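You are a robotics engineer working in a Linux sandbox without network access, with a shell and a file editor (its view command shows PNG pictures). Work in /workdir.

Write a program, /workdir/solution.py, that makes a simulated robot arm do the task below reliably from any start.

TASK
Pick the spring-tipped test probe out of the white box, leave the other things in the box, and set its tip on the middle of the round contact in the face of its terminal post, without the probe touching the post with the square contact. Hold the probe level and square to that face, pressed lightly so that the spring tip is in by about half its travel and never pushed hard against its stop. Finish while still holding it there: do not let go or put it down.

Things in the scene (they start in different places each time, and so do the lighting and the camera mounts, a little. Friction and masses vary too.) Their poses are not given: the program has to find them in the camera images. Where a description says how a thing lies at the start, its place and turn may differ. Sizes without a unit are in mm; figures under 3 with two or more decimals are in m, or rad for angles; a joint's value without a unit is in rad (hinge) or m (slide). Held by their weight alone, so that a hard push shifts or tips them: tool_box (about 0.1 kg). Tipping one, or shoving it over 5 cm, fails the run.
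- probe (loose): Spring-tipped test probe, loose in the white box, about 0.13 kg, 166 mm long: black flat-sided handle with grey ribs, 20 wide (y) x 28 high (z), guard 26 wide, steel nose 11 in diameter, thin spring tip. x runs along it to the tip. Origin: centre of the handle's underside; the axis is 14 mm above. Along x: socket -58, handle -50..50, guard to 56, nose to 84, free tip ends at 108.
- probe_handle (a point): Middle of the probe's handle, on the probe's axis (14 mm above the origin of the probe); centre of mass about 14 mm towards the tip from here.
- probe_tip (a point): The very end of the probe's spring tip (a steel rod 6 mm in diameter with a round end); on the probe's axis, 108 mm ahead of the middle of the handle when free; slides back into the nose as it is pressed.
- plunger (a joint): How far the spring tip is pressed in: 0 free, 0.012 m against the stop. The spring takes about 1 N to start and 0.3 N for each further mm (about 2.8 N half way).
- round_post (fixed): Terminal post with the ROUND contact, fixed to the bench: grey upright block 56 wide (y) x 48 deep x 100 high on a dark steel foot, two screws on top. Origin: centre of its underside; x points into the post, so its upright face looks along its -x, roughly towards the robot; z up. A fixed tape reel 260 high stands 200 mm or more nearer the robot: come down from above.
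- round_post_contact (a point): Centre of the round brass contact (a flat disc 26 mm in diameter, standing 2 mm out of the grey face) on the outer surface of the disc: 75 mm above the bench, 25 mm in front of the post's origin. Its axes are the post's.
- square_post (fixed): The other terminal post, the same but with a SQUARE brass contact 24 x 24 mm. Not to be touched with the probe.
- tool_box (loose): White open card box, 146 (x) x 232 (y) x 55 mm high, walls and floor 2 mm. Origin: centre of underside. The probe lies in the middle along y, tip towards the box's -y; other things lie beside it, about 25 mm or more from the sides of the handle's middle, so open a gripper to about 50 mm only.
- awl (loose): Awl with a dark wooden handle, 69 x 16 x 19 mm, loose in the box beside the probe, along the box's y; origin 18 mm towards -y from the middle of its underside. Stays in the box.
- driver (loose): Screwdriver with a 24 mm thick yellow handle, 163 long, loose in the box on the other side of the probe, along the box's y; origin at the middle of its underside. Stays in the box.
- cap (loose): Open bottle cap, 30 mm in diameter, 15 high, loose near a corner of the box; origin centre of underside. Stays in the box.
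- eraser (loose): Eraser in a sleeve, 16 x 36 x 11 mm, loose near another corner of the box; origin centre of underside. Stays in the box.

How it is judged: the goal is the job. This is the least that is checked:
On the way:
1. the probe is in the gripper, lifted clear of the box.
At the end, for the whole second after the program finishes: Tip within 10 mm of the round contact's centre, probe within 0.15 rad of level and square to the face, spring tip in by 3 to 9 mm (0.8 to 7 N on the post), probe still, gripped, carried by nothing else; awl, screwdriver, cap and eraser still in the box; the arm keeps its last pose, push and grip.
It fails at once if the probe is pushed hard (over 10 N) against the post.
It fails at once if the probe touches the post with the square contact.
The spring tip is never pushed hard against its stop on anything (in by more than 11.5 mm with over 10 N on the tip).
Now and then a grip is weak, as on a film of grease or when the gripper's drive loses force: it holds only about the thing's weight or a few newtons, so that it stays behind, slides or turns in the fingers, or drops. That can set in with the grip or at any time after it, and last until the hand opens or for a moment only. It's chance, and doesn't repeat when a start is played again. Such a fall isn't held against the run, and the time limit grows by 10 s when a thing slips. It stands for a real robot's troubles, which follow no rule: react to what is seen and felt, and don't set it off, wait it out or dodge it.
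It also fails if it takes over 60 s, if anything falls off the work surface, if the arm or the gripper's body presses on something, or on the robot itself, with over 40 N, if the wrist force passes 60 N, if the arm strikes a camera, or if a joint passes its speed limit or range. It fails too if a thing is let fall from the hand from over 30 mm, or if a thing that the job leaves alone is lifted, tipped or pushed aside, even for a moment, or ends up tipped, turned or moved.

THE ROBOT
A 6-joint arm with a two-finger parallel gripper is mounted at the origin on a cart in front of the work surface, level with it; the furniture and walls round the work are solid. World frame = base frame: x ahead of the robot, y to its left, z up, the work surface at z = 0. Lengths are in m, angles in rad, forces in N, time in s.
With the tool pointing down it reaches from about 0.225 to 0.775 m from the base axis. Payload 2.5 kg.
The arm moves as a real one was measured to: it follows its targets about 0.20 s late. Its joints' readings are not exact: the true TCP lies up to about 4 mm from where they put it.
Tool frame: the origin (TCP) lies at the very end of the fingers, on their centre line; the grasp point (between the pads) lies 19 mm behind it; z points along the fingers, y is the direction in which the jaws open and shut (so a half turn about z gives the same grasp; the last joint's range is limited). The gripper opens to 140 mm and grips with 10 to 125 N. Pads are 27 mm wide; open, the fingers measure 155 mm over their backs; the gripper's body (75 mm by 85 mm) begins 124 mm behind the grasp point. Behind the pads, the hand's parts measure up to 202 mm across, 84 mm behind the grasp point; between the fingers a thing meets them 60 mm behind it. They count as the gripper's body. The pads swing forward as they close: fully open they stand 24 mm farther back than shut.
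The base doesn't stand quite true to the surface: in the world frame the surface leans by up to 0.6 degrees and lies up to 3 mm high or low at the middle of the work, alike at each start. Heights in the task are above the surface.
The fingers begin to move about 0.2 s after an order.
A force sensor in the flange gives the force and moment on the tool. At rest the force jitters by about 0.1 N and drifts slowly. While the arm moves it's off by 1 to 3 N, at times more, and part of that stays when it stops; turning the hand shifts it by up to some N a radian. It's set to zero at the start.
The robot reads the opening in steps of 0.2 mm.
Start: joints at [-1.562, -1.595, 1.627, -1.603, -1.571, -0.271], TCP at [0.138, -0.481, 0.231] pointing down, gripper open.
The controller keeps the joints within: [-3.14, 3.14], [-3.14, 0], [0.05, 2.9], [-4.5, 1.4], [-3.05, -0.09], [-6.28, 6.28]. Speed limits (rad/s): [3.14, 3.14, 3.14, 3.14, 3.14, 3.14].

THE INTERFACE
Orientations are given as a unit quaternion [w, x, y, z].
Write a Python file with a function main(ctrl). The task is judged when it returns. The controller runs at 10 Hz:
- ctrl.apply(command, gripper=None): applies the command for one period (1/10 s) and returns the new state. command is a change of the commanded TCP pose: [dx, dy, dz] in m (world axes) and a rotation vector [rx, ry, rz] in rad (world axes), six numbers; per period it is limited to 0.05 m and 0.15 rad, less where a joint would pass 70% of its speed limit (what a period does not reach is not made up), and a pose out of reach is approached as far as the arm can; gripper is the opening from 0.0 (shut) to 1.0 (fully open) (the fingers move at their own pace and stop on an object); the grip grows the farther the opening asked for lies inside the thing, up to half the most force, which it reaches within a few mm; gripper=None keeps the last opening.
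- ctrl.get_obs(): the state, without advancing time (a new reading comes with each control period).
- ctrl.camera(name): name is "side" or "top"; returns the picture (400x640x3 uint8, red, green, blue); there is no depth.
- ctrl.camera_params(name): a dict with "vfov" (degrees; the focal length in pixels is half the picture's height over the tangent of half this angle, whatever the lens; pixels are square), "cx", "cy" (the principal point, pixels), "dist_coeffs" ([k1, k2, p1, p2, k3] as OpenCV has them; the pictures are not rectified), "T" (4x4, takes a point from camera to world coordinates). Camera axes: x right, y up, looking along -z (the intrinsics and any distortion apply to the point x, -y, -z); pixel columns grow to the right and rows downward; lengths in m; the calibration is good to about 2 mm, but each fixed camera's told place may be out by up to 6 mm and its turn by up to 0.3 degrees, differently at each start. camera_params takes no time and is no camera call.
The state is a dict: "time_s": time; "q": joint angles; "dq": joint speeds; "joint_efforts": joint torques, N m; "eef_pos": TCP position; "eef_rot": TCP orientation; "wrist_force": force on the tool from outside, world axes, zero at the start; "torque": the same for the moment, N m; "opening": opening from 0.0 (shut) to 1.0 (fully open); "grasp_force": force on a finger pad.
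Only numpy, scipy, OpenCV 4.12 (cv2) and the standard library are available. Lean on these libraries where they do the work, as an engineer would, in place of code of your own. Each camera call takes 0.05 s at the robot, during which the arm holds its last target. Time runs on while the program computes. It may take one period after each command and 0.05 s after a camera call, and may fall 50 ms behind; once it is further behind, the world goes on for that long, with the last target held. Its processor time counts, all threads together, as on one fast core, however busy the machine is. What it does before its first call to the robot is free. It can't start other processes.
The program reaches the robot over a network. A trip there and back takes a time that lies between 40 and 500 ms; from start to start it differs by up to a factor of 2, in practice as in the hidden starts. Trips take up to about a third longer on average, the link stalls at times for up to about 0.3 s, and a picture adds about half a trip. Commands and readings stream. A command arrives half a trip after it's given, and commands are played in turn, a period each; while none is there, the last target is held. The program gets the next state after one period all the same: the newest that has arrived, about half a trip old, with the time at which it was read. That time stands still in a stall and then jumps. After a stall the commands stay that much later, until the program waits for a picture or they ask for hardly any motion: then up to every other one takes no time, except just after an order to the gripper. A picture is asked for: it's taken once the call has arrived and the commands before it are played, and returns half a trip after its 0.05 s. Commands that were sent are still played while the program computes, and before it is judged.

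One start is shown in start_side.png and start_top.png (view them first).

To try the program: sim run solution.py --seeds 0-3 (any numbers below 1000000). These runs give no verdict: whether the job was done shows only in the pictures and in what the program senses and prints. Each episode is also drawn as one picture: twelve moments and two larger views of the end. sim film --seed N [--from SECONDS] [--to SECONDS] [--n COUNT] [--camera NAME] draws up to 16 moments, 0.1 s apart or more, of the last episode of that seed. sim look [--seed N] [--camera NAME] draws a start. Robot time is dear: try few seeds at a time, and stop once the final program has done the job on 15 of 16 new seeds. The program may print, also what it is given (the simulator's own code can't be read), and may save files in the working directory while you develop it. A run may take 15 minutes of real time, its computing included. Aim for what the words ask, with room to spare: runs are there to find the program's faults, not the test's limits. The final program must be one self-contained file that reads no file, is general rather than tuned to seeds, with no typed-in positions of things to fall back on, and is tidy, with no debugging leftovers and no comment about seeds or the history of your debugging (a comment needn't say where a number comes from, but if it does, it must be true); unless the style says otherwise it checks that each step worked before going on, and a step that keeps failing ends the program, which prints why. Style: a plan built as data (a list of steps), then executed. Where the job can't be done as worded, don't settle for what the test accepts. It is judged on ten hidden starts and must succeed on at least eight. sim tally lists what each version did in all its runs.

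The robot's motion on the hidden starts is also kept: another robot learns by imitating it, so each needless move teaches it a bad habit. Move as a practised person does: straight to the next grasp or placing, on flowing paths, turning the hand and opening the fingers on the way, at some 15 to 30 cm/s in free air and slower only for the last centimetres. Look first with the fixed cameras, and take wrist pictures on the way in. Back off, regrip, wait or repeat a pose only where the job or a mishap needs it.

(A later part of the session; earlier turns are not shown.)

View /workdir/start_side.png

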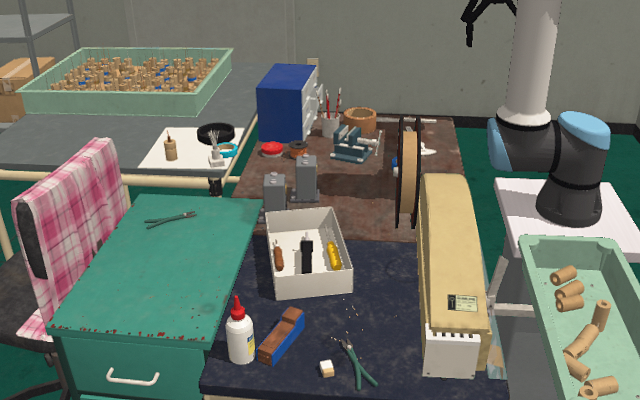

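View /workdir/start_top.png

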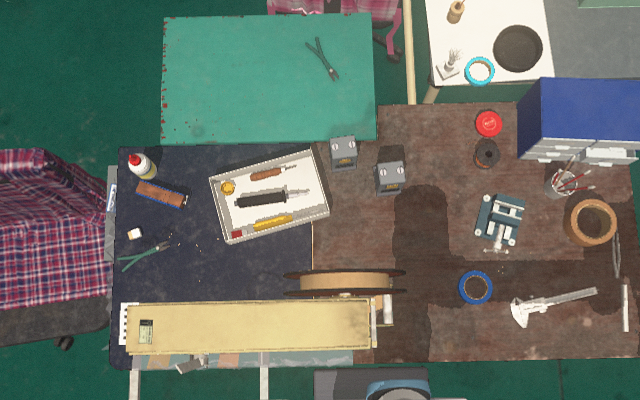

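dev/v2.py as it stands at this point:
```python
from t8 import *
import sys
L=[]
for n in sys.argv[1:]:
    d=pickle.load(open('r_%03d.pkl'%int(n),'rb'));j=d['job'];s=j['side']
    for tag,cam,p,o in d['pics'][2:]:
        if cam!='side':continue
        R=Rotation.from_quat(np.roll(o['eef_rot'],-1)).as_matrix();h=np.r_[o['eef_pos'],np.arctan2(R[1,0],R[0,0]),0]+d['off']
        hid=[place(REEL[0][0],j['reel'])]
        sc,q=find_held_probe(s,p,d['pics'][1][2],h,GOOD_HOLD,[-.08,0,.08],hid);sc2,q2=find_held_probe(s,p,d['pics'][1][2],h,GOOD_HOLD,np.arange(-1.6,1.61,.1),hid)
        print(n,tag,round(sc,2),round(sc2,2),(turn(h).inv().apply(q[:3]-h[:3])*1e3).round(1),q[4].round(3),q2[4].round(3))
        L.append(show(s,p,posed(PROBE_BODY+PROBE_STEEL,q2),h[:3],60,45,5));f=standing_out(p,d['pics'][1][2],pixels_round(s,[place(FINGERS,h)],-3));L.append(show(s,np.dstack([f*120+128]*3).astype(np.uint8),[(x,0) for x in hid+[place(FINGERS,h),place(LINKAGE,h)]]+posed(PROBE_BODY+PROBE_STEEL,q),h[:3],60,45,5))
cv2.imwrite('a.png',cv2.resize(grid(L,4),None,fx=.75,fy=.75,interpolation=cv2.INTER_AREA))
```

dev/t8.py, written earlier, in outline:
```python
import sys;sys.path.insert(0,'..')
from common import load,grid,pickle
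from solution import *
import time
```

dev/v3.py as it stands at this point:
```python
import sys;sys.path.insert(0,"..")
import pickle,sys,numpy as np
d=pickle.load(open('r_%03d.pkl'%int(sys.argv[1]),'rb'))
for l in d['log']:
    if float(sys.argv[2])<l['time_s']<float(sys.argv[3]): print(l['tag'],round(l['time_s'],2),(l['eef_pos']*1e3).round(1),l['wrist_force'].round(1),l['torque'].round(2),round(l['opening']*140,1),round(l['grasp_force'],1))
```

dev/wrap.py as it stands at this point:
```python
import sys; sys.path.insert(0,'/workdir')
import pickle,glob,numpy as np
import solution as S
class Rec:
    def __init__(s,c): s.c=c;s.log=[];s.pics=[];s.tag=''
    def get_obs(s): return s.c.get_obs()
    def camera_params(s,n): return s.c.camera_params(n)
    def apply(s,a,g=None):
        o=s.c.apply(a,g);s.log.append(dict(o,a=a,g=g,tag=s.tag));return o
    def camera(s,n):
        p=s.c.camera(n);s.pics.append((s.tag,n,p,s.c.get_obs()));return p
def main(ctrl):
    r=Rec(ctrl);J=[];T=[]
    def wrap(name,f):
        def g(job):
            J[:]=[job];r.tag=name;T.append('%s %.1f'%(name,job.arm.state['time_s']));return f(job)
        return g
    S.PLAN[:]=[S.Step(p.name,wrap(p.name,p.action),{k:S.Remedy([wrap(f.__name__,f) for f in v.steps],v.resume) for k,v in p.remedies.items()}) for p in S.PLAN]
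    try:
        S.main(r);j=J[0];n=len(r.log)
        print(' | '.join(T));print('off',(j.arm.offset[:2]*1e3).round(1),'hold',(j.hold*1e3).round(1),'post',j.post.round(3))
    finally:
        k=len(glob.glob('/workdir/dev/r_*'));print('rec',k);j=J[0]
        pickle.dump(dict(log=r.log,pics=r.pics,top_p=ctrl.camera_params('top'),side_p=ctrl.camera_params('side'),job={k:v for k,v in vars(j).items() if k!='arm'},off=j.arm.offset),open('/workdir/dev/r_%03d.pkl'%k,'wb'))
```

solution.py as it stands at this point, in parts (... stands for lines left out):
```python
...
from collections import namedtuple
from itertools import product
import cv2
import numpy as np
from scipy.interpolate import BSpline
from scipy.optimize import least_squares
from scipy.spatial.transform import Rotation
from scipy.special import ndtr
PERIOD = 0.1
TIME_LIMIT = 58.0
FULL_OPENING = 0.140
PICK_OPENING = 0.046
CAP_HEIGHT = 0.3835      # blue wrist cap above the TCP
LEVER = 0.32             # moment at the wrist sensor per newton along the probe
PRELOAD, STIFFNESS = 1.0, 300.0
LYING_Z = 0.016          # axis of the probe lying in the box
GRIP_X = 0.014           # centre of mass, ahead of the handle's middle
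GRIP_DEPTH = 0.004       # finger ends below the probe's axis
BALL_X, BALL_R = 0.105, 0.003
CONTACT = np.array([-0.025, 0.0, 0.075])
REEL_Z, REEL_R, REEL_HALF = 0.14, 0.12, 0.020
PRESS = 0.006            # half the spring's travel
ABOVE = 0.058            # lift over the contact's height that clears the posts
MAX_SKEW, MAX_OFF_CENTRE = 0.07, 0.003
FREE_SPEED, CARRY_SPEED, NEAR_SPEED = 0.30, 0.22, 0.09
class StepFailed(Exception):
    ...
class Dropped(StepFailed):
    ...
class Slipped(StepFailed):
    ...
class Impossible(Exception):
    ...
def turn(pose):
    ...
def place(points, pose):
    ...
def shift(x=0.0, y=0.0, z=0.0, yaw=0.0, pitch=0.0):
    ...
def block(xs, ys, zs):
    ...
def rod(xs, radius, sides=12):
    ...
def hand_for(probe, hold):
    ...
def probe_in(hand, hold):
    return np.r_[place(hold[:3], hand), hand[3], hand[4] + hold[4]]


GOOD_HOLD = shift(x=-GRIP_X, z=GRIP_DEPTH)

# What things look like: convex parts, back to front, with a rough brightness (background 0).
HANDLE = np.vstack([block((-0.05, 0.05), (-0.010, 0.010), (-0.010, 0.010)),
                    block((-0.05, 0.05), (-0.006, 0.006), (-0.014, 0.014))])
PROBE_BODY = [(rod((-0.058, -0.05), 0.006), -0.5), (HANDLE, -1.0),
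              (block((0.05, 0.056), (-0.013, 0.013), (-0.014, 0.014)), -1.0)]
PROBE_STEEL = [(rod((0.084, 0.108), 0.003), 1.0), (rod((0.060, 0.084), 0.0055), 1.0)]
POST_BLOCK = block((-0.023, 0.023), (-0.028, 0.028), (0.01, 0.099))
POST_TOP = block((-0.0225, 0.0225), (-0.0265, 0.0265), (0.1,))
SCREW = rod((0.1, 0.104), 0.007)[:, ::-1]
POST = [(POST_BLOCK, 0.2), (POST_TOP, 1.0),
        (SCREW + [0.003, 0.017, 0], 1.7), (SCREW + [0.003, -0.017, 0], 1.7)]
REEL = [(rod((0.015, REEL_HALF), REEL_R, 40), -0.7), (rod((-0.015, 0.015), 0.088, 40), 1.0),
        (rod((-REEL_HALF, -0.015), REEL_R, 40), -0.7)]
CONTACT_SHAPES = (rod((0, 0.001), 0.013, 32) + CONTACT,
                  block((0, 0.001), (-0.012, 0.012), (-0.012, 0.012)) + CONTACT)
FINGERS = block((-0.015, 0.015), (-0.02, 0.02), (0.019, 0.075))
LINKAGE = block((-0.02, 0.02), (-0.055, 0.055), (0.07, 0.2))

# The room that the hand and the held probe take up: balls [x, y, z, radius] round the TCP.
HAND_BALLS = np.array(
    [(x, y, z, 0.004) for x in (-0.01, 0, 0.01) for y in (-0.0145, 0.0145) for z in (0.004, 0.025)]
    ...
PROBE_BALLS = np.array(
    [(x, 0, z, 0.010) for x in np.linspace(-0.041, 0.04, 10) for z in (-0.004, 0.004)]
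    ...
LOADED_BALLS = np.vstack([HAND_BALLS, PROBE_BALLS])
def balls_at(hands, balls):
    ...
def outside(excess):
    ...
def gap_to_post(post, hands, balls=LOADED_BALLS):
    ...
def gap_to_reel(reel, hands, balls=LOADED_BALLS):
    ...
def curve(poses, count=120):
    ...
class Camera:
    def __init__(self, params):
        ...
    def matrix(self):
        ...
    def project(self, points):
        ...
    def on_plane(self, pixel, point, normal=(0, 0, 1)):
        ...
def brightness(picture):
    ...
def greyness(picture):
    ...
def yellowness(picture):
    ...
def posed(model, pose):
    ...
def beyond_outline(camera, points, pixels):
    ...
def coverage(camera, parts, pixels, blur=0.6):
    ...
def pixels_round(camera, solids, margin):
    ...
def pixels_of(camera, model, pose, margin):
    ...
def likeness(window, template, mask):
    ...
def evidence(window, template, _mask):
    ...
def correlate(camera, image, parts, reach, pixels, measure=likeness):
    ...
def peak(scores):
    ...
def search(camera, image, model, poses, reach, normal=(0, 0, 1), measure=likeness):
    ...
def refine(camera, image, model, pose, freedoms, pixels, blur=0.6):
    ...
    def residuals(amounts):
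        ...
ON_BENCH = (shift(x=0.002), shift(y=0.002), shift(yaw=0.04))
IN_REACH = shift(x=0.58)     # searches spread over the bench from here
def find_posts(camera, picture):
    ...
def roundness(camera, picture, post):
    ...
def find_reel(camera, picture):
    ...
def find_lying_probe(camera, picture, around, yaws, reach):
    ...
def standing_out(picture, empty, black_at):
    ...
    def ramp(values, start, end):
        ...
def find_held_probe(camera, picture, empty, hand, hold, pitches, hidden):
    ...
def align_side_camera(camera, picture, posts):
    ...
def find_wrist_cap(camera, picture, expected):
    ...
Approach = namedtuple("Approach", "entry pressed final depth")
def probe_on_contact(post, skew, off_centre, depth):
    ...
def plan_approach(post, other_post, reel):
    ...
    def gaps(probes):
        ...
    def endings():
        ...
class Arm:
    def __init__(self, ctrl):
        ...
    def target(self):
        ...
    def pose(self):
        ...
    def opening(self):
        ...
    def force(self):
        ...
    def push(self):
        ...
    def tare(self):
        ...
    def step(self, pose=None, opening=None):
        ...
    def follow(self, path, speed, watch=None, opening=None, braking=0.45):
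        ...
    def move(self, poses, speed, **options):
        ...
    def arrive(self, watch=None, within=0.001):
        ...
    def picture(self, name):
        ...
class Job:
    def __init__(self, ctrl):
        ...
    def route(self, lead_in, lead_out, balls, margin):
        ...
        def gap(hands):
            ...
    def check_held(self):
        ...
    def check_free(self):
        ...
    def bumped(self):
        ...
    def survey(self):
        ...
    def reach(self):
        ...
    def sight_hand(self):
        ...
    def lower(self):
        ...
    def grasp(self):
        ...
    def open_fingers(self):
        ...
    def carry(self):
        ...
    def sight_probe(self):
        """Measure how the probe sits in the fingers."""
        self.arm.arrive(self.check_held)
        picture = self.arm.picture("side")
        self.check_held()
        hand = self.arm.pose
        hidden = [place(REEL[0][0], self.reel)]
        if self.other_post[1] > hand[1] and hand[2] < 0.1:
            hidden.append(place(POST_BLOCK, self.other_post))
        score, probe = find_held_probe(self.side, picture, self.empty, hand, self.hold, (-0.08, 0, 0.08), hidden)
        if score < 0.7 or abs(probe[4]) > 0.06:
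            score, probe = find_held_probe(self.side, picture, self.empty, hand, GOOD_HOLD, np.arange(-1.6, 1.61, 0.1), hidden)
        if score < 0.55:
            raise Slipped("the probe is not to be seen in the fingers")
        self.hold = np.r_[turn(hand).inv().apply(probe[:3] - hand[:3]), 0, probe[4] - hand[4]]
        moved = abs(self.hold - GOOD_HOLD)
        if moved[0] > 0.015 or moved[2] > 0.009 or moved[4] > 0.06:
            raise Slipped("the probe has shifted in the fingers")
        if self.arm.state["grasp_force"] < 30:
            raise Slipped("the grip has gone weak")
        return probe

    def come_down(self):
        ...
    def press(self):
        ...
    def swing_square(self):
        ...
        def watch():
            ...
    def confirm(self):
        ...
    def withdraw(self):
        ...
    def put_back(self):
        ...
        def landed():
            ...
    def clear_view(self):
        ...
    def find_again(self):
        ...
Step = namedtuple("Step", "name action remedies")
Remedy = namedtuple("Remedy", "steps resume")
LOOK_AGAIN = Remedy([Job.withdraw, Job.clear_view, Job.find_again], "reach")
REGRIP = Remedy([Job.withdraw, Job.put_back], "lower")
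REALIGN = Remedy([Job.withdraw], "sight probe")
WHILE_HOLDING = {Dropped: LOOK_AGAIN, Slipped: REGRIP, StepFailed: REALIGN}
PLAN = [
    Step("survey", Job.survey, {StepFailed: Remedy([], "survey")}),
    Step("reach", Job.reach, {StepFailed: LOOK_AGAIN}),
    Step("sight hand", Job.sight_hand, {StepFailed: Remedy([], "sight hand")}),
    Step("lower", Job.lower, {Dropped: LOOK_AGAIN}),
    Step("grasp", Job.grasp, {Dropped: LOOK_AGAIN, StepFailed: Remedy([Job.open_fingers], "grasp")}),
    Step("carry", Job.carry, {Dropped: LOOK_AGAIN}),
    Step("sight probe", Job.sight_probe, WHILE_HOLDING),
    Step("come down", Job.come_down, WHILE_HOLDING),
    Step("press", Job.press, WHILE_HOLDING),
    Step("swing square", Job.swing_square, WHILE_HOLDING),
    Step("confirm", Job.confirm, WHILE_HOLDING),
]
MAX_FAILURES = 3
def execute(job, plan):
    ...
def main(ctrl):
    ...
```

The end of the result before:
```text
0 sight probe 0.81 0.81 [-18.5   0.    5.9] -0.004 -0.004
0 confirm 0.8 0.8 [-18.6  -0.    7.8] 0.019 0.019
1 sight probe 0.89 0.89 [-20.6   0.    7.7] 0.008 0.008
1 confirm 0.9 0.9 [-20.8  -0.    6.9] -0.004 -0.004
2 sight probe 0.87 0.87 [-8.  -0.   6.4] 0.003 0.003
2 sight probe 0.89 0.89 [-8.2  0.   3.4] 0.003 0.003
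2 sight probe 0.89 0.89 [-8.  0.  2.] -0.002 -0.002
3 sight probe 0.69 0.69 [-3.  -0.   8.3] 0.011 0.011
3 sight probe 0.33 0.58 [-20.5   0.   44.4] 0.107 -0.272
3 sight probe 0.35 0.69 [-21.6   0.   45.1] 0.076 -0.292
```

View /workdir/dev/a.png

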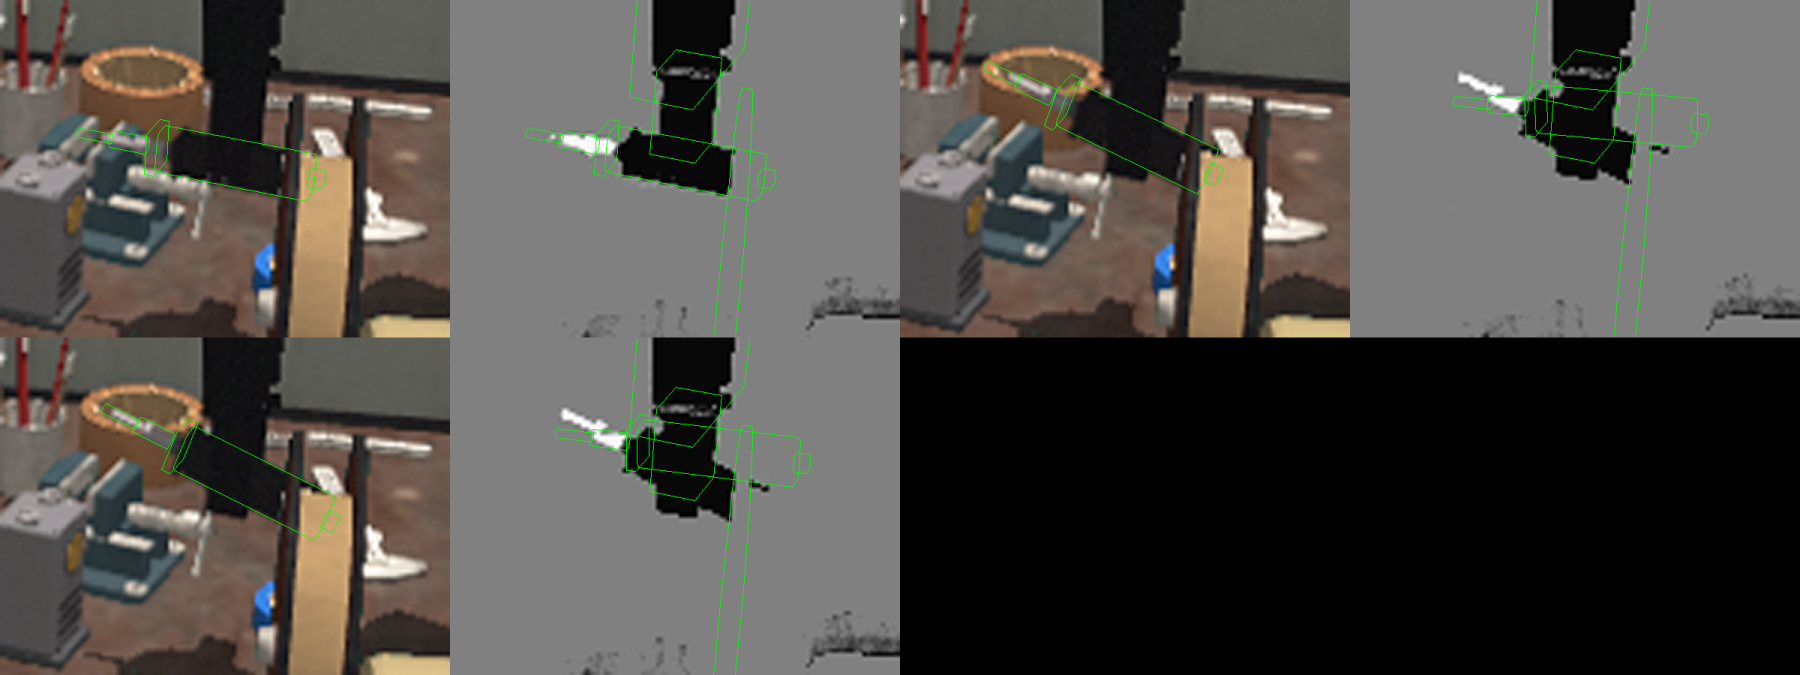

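```bash
cd /workdir; sed -i 's/hidden = \[place(REEL\[0\]\[0\], self.reel)\]/hidden = [place(REEL_BULK, self.reel)]/; s/^CONTACT_SHAPES =/REEL_BULK = rod((-REEL_HALF, REEL_HALF), REEL_R, 40)\nCONTACT_SHAPES =/' solution.py; sed -i 's/REEL\[0\]\[0\]/REEL_BULK/' dev/v2.py; cd dev; python3 v2.py 3; cd ..
python3 - <<'E'
s=open('dev/wrap.py').read()
s=s.replace("n=len(r.log)","r.tag='end';r.camera('top')").replace("k=len(glob.glob('/workdir/dev/r_*'));print('rec',k);j=J[0]","j=J[0];k=int(time.time()*10)%100000;print('rec',k)").replace("import pickle,","import time,pickle,")
open('dev/wrap.py','w').write(s)
E
sim run dev/wrap.py --seeds 3-5 | grep -v picture;  sim run dev/wrap.py --seeds 8-11 | grep -v picture
```

```text
3 sight probe 0.9 0.9 [-14.1  -0.    8.4] 0.003 0.003
3 sight probe 0.91 0.84 [-16.3  -0.   22.4] -0.273 -0.279
3 sight probe 0.89 0.84 [-18.9   0.   23. ] -0.274 -0.285
seed 3: ran (21.02 s, 1.26 s of it while the program computed)
  peaks (forces smoothed over 0.04 s; joint_speed as a share of its limit): {'wrist_N': 6.31, 'joint_speed': 0.33}
  printed:
    6.5 s, carry: the probe has left the fingers
    holding: tip in by 5.8 mm (2.7 N), 1.2 mm from the middle, 0.00 rad off level
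    survey 0.0 | reach 0.2 | sight hand 4.3 | lower 4.5 | grasp 5.5 | carry 6.0 | withdraw 6.5 | clear_view 6.5 | find_again 8.2 | reach 8.3 | sight hand 11.3 | lower 11.5 | grasp 12.5 | carry 13.0 | sight probe 15.8 | come down 16.5 | press 17.5 | swing square 19.2 | confirm 19.2
    off [-0.4 -2.8] hold [-15.4   0.    7.8   0.    8.4] post [ 0.563 -0.134  0.    -0.279  0.   ]
    rec 25781
seed 4: ran (14.21 s, 0.69 s of it while the program computed)
  peaks (forces smoothed over 0.04 s; joint_speed as a share of its limit): {'wrist_N': 5.68, 'joint_speed': 0.36}
  printed:
    holding: tip in by 5.5 mm (2.6 N), 0.5 mm from the middle, 0.00 rad off level
    survey 0.0 | reach 0.2 | sight hand 4.9 | lower 5.1 | grasp 6.1 | carry 6.6 | sight probe 9.5 | come down 9.9 | press 10.9 | swing square 12.5 | confirm 12.5
    off [-6.1  1. ] hold [-18.9  -0.    7.5   0.    5.8] post [ 0.685 -0.062  0.    -0.101  0.   ]
    rec 25631
seed 5: ran (14.71 s, 0.57 s of it while the program computed)
  peaks (forces smoothed over 0.04 s; joint_speed as a share of its limit): {'wrist_N': 5.05, 'joint_speed': 0.36}
  printed:
    holding: tip in by 5.3 mm (2.6 N), 0.7 mm from the middle, 0.00 rad off level
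    survey 0.0 | reach 0.5 | sight hand 5.1 | lower 5.3 | grasp 6.3 | carry 6.8 | sight probe 9.9 | come down 10.4 | press 11.4 | swing square 12.9 | confirm 12.9
    off [-1.8 -1.2] hold [-13.4  -0.    6.7   0.    3.3] post [0.655 0.049 0.    0.217 0.   ]
    rec 25639
3 run
seed 8: ran (14.14 s, 0.45 s of it while the program computed)
  peaks (forces smoothed over 0.04 s; joint_speed as a share of its limit): {'wrist_N': 5.85, 'joint_speed': 0.31}
  printed:
    holding: tip in by 5.6 mm (2.7 N), 0.1 mm from the middle, 0.01 rad off level
    survey 0.0 | reach 0.2 | sight hand 4.7 | lower 4.8 | grasp 5.8 | carry 6.3 | sight probe 9.2 | come down 9.8 | press 10.8 | swing square 12.4 | confirm 12.4
    off [-0.3 -1.5] hold [-20.5  -0.    7.1   0.    8.4] post [ 0.7   -0.152  0.     0.062  0.   ]
    rec 26179
seed 9: ran (14.19 s, 0.5 s of it while the program computed)
  peaks (forces smoothed over 0.04 s; joint_speed as a share of its limit): {'wrist_N': 6.56, 'joint_speed': 0.33}
  printed:
    holding: tip in by 5.5 mm (2.7 N), 0.5 mm from the middle, 0.01 rad off level
    survey 0.0 | reach 0.3 | sight hand 4.7 | lower 4.8 | grasp 5.8 | carry 6.4 | sight probe 9.5 | come down 10.0 | press 11.0 | swing square 12.3 | confirm 12.3
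    off [8.4 3.5] hold [-21.5   0.   10.4   0.    8.3] post [ 0.564 -0.081  0.     0.252  0.   ]
    rec 26190
seed 10: ran (13.43 s, 0.49 s of it while the program computed)
  peaks (forces smoothed over 0.04 s; joint_speed as a share of its limit): {'wrist_N': 6.03, 'joint_speed': 0.37}
  printed:
    holding: tip in by 5.5 mm (2.6 N), 0.1 mm from the middle, 0.01 rad off level
    survey 0.0 | reach 0.2 | sight hand 4.5 | lower 4.7 | grasp 5.8 | carry 6.4 | sight probe 8.8 | come down 9.3 | press 10.2 | swing square 11.7 | confirm 11.7
    off [-1.6  0.4] hold [-14.1   0.    6.2   0.    5.7] post [ 0.674  0.028  0.    -0.096  0.   ]
    rec 26162
seed 11: ran (14.43 s, 0.53 s of it while the program computed)
  peaks (forces smoothed over 0.04 s; joint_speed as a share of its limit): {'wrist_N': 7.02, 'joint_speed': 0.36}
  printed:
    little room: the probe will sit 0.07 rad off square and 3 mm off centre
    holding: tip in by 5.8 mm (2.7 N), 3.1 mm from the middle, 0.01 rad off level
    survey 0.0 | reach 0.3 | sight hand 4.7 | lower 5.0 | grasp 6.0 | carry 6.6 | sight probe 9.8 | come down 10.3 | press 11.2 | swing square 12.6 | confirm 12.6
    off [-6.3  1.2] hold [-25.   -0.    0.1   0.  -42.4] post [ 0.683 -0.046  0.     0.216  0.   ]
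    rec 26220
4 run
```

```bash
cd /workdir/dev; cat > v4.py <<'E'
from t8 import *
import sys
L=[]
for n in sys.argv[1:]:
    d=pickle.load(open('r_%03d.pkl'%int(n),'rb'));j=d['job'];s=j['side'];t=j['top']
    if d['pics'][-2][0]!='confirm': continue
    _,_,p,o=d['pics'][-2];_,_,pt,o=d['pics'][-1]
    R=Rotation.from_quat(np.roll(o['eef_rot'],-1)).as_matrix();h=np.r_[o['eef_pos'],np.arctan2(R[1,0],R[0,0]),-np.arcsin(R[2,0])]+d['off']
    q=probe_in(h,j['hold']);c=place(CONTACT,j['post']);e=h[:3]+turn(h).apply([0,0,CAP_HEIGHT])
    print(n,'cap residual',((find_wrist_cap(t,pt,e)-e)*1e3).round(1),'hold',(j['hold']*1e3).round(1),'vis depth %.1f'%(1e3*(place([.108,0,0],q)-c)@turn(j['post']).apply([1,0,0])))
    L.append(show(t,pt,posed(PROBE_STEEL[1:],q),c-[.03,0,0],25,30,6));L.append(show(s,p,posed(PROBE_BODY[1:2],q),c-[.07,0,0],50,30,6))
cv2.imwrite('a.png',grid(L+[x*0 for x in L[:len(L)%4]],4))
E
python3 v4.py 25781 25631 25639 26179 26190 26162 26220; cp a.png b.png; python3 v2.py 26220 26190; python3 v3.py 26220 6 13 | awk 'NR%2==0'; python3 v3.py 25781 5.4 7
```

View /workdir/dev/b.png

View /workdir/dev/a.png

```text
25781 cap residual [0.9 0.2 0. ] hold [-15.4   0.    7.8   0.    8.4] vis depth 7.8
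25631 cap residual [-1.5  1.6 -0. ] hold [-18.9  -0.    7.5   0.    5.8] vis depth 8.1
25639 cap residual [-0.5  0.9  0. ] hold [-13.4  -0.    6.7   0.    3.3] vis depth 10.4
26179 cap residual [-0.9 -1.1  0. ] hold [-20.5  -0.    7.1   0.    8.4] vis depth 4.4
26190 cap residual [-1.1 -1.7 -0. ] hold [-21.5   0.   10.4   0.    8.3] vis depth 3.7
26162 cap residual [0.  0.9 0. ] hold [-14.1   0.    6.2   0.    5.7] vis depth 5.9
26220 cap residual [-0.5  0.2  0. ] hold [-25.   -0.    0.1   0.  -42.4] vis depth 4.9
26220 sight probe 0.9 0.9 [-23.6   0.    0.1] -0.053 -0.054
26220 confirm 0.7 0.7 [-27.9   0.    2.4] 0.021 0.021
26190 sight probe 0.93 0.93 [-21.1  -0.   10.7] 0.018 0.018
26190 confirm 0.9 0.9 [-21.7   0.   10. ] -0.01 -0.01
grasp 6.16 [582.4 169.8  12.3] [-1.6  0.9  0.3] [ 0.01 -0.   -0.03] 46.0 0.0
grasp 6.36 [582.6 169.8  12.1] [-6.7  2.  10.1] [ 0.42  1.69 -0.24] 19.7 8.6
grasp 6.56 [582.8 169.8  12.4] [-1.5  0.8  5.2] [-0.06  0.03 -0.  ] 16.7 63.4
carry 6.76 [582.5 169.8  12.7] [-1.7  1.2 -1.9] [ 0.01  0.02 -0.02] 16.7 62.8
carry 6.95 [582.2 169.8  23.5] [-1.2  0.9 -2.6] [ 0.03  0.   -0.02] 16.7 62.8
carry 7.16 [582.7 169.8  56.6] [-2.3  1.1 -1.9] [ 0.01 -0.01 -0.03] 16.7 62.8
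carry 7.36 [583.  167.6  96.6] [-1.5  1.9 -1.6] [ 0.12 -0.02 -0.02] 16.7 62.8
carry 7.55 [581.8 153.9 118.4] [-1.9  0.8 -0.9] [ 0.04 -0.01 -0.01] 16.7 62.8
carry 7.76 [580.2 133.  126.3] [-1.1  0.2 -0.6] [ 0.02 -0.01 -0.  ] 16.7 62.8
carry 7.95 [578.8 112.7 128.3] [-1.2  1.1 -1.3] [ 0.01 -0.01  0.  ] 16.7 62.8
carry 8.16 [577.4  90.6 128.8] [ 0.9  0.2 -1.6] [ 0.01 -0.   -0.  ] 16.7 62.8
carry 8.35 [576.1  70.2 128.8] [ 0.3 -0.2 -1.5] [ 0.03 -0.01  0.01] 19.1 14.2
carry 8.55 [574.7  48.9 128.8] [ 1.2 -0.3 -1.4] [ 0.02 -0.02  0.  ] 15.9 67.9
carry 8.76 [573.3  26.8 128.8] [ 1.2  0.4 -1.4] [ 0.01 -0.01  0.01] 15.9 67.9
carry 8.96 [571.9   5.5 128.8] [ 1.1  0.1 -1.6] [ 0.01 -0.02  0.02] 15.9 67.9
carry 9.16 [570.6 -15.8 128.8] [ 2.3  0.2 -1.7] [ 0.01 -0.01  0.02] 15.9 67.9
carry 9.36 [569.2 -37.1 128.8] [ 2.4  1.4 -2. ] [ 0.02 -0.01  0.  ] 15.9 67.9
carry 9.56 [567.8 -57.9 128.8] [ 2.8  1.  -1.9] [-0.02  0.    0.  ] 15.9 67.9
carry 9.76 [566.7 -74.3 128.8] [ 2.6  1.9 -1.6] [-0.04 -0.    0.01] 15.9 67.9
sight probe 9.96 [566.2 -82.5 128.8] [ 2.8  2.  -1.2] [-0.03 -0.02 -0.  ] 15.9 67.9
sight probe 10.16 [566.  -84.5 128.8] [ 2.9  2.2 -1. ] [ 0.01 -0.01  0.  ] 15.9 67.9
come down 10.53 [566.4 -84.7 128.3] [ 3.   2.4 -1.1] [-0.01  0.05 -0.  ] 15.9 67.9
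come down 10.72 [570.2 -83.7 120.2] [ 2.9  1.7 -1.5] [ 0.03 -0.07  0.  ] 15.9 67.9
come down 10.93 [573.4 -82.7 104.5] [ 3.1  1.9 -1.2] [ 0.06 -0.14 -0.01] 15.9 67.9
come down 11.12 [574.8 -82.2  88.3] [ 3.1  2.  -1.8] [ 0.05 -0.14 -0.01] 15.9 67.9
press 11.32 [575.1 -82.1  77.9] [ 3.3  2.  -1.5] [ 0.06 -0.14 -0.01] 15.9 67.9
press 11.53 [576.2 -81.8  74.1] [ 3.1  1.9 -1.5] [ 0.04 -0.12 -0.  ] 15.9 67.9
press 11.72 [578.9 -81.   73.5] [ 3.3  2.1 -1.3] [ 0.05 -0.14 -0.01] 15.9 67.9
press 11.93 [581.9 -80.1  73.4] [ 3.   2.2 -1.6] [ 0.06 -0.13 -0.  ] 15.9 67.9
press 12.12 [584.8 -79.2  73.4] [ 2.2  1.7 -1. ] [-0.05  0.23 -0.  ] 15.9 68.0
press 12.32 [587.7 -78.4  73.4] [ 1.2  1.6 -1.2] [-0.1   0.51  0.  ] 15.9 68.0
press 12.52 [590.1 -77.7  73.4] [ 0.4  1.4 -1.3] [-0.17  0.72  0.  ] 15.9 68.0
confirm 12.95 [590.9 -77.5  73.3] [ 0.1  1.1 -1.3] [-0.22  0.82  0.01] 15.9 68.0
lower 5.47 [617.4 171.   13.9] [ 0.3 -0.5 -0.3] [ 0.02 -0.    0.  ] 46.0 0.0
grasp 5.56 [617.5 171.   12.8] [ 0.6 -0.5 -0.3] [ 0.02 -0.02  0.01] 46.0 0.0
grasp 5.67 [617.5 171.   12.3] [ 0.4 -0.7  0.1] [ 0.02 -0.02  0.01] 46.0 0.0
grasp 5.77 [617.5 171.1  12.1] [ 0.4 -0.4  0.1] [ 0.02 -0.02  0.01] 40.0 0.0
grasp 5.87 [617.8 171.   12.3] [3.5 0.3 3.3] [ 0.14 -0.68  0.01] 16.7 61.3
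grasp 5.97 [617.9 171.1  12.5] [ 0.3 -0.3  3.8] [ 0.    0.05 -0.  ] 16.7 63.4
carry 6.07 [617.8 171.1  12.5] [-0.  -0.5  3.8] [ 0.02  0.04 -0.02] 16.7 63.6
carry 6.17 [617.4 171.   12.8] [ 0.4 -0.4 -1.7] [ 0.02 -0.05  0.01] 19.3 13.3
carry 6.26 [617.3 171.   16.6] [ 0.5 -0.1 -1.9] [ 0.01 -0.06  0.01] 19.3 11.6
carry 6.37 [617.3 171.   26.4] [-0.1 -0.1 -2.2] [0.02 0.06 0.  ] 19.3 9.1
carry 6.47 [617.6 171.1  41.3] [ 0.5 -0.7 -1.3] [ 0.01 -0.02  0.01] 0.6 0.0
clear_view 6.57 [617.9 171.1  60.1] [ 0.3 -0.1 -0.5] [ 0.02 -0.01  0.  ] 0.0 0.0
clear_view 6.67 [618.2 171.1  78.8] [ 0.7 -0.1  0.6] [ 0.01 -0.01  0.  ] 0.0 0.0
clear_view 6.76 [617.9 170.9  90.8] [ 0.8  0.1 -0.4] [ 0.03 -0.01  0.  ] 4.0 0.0
clear_view 6.87 [617.3 169.6 104.5] [ 0.5 -0.3 -1.3] [ 0.04 -0.02 -0.  ] 30.6 0.0
clear_view 6.97 [616.2 165.7 120. ] [ 0.8  0.8 -1. ] [ 0.1  -0.04 -0.  ] 46.0 0.0
```

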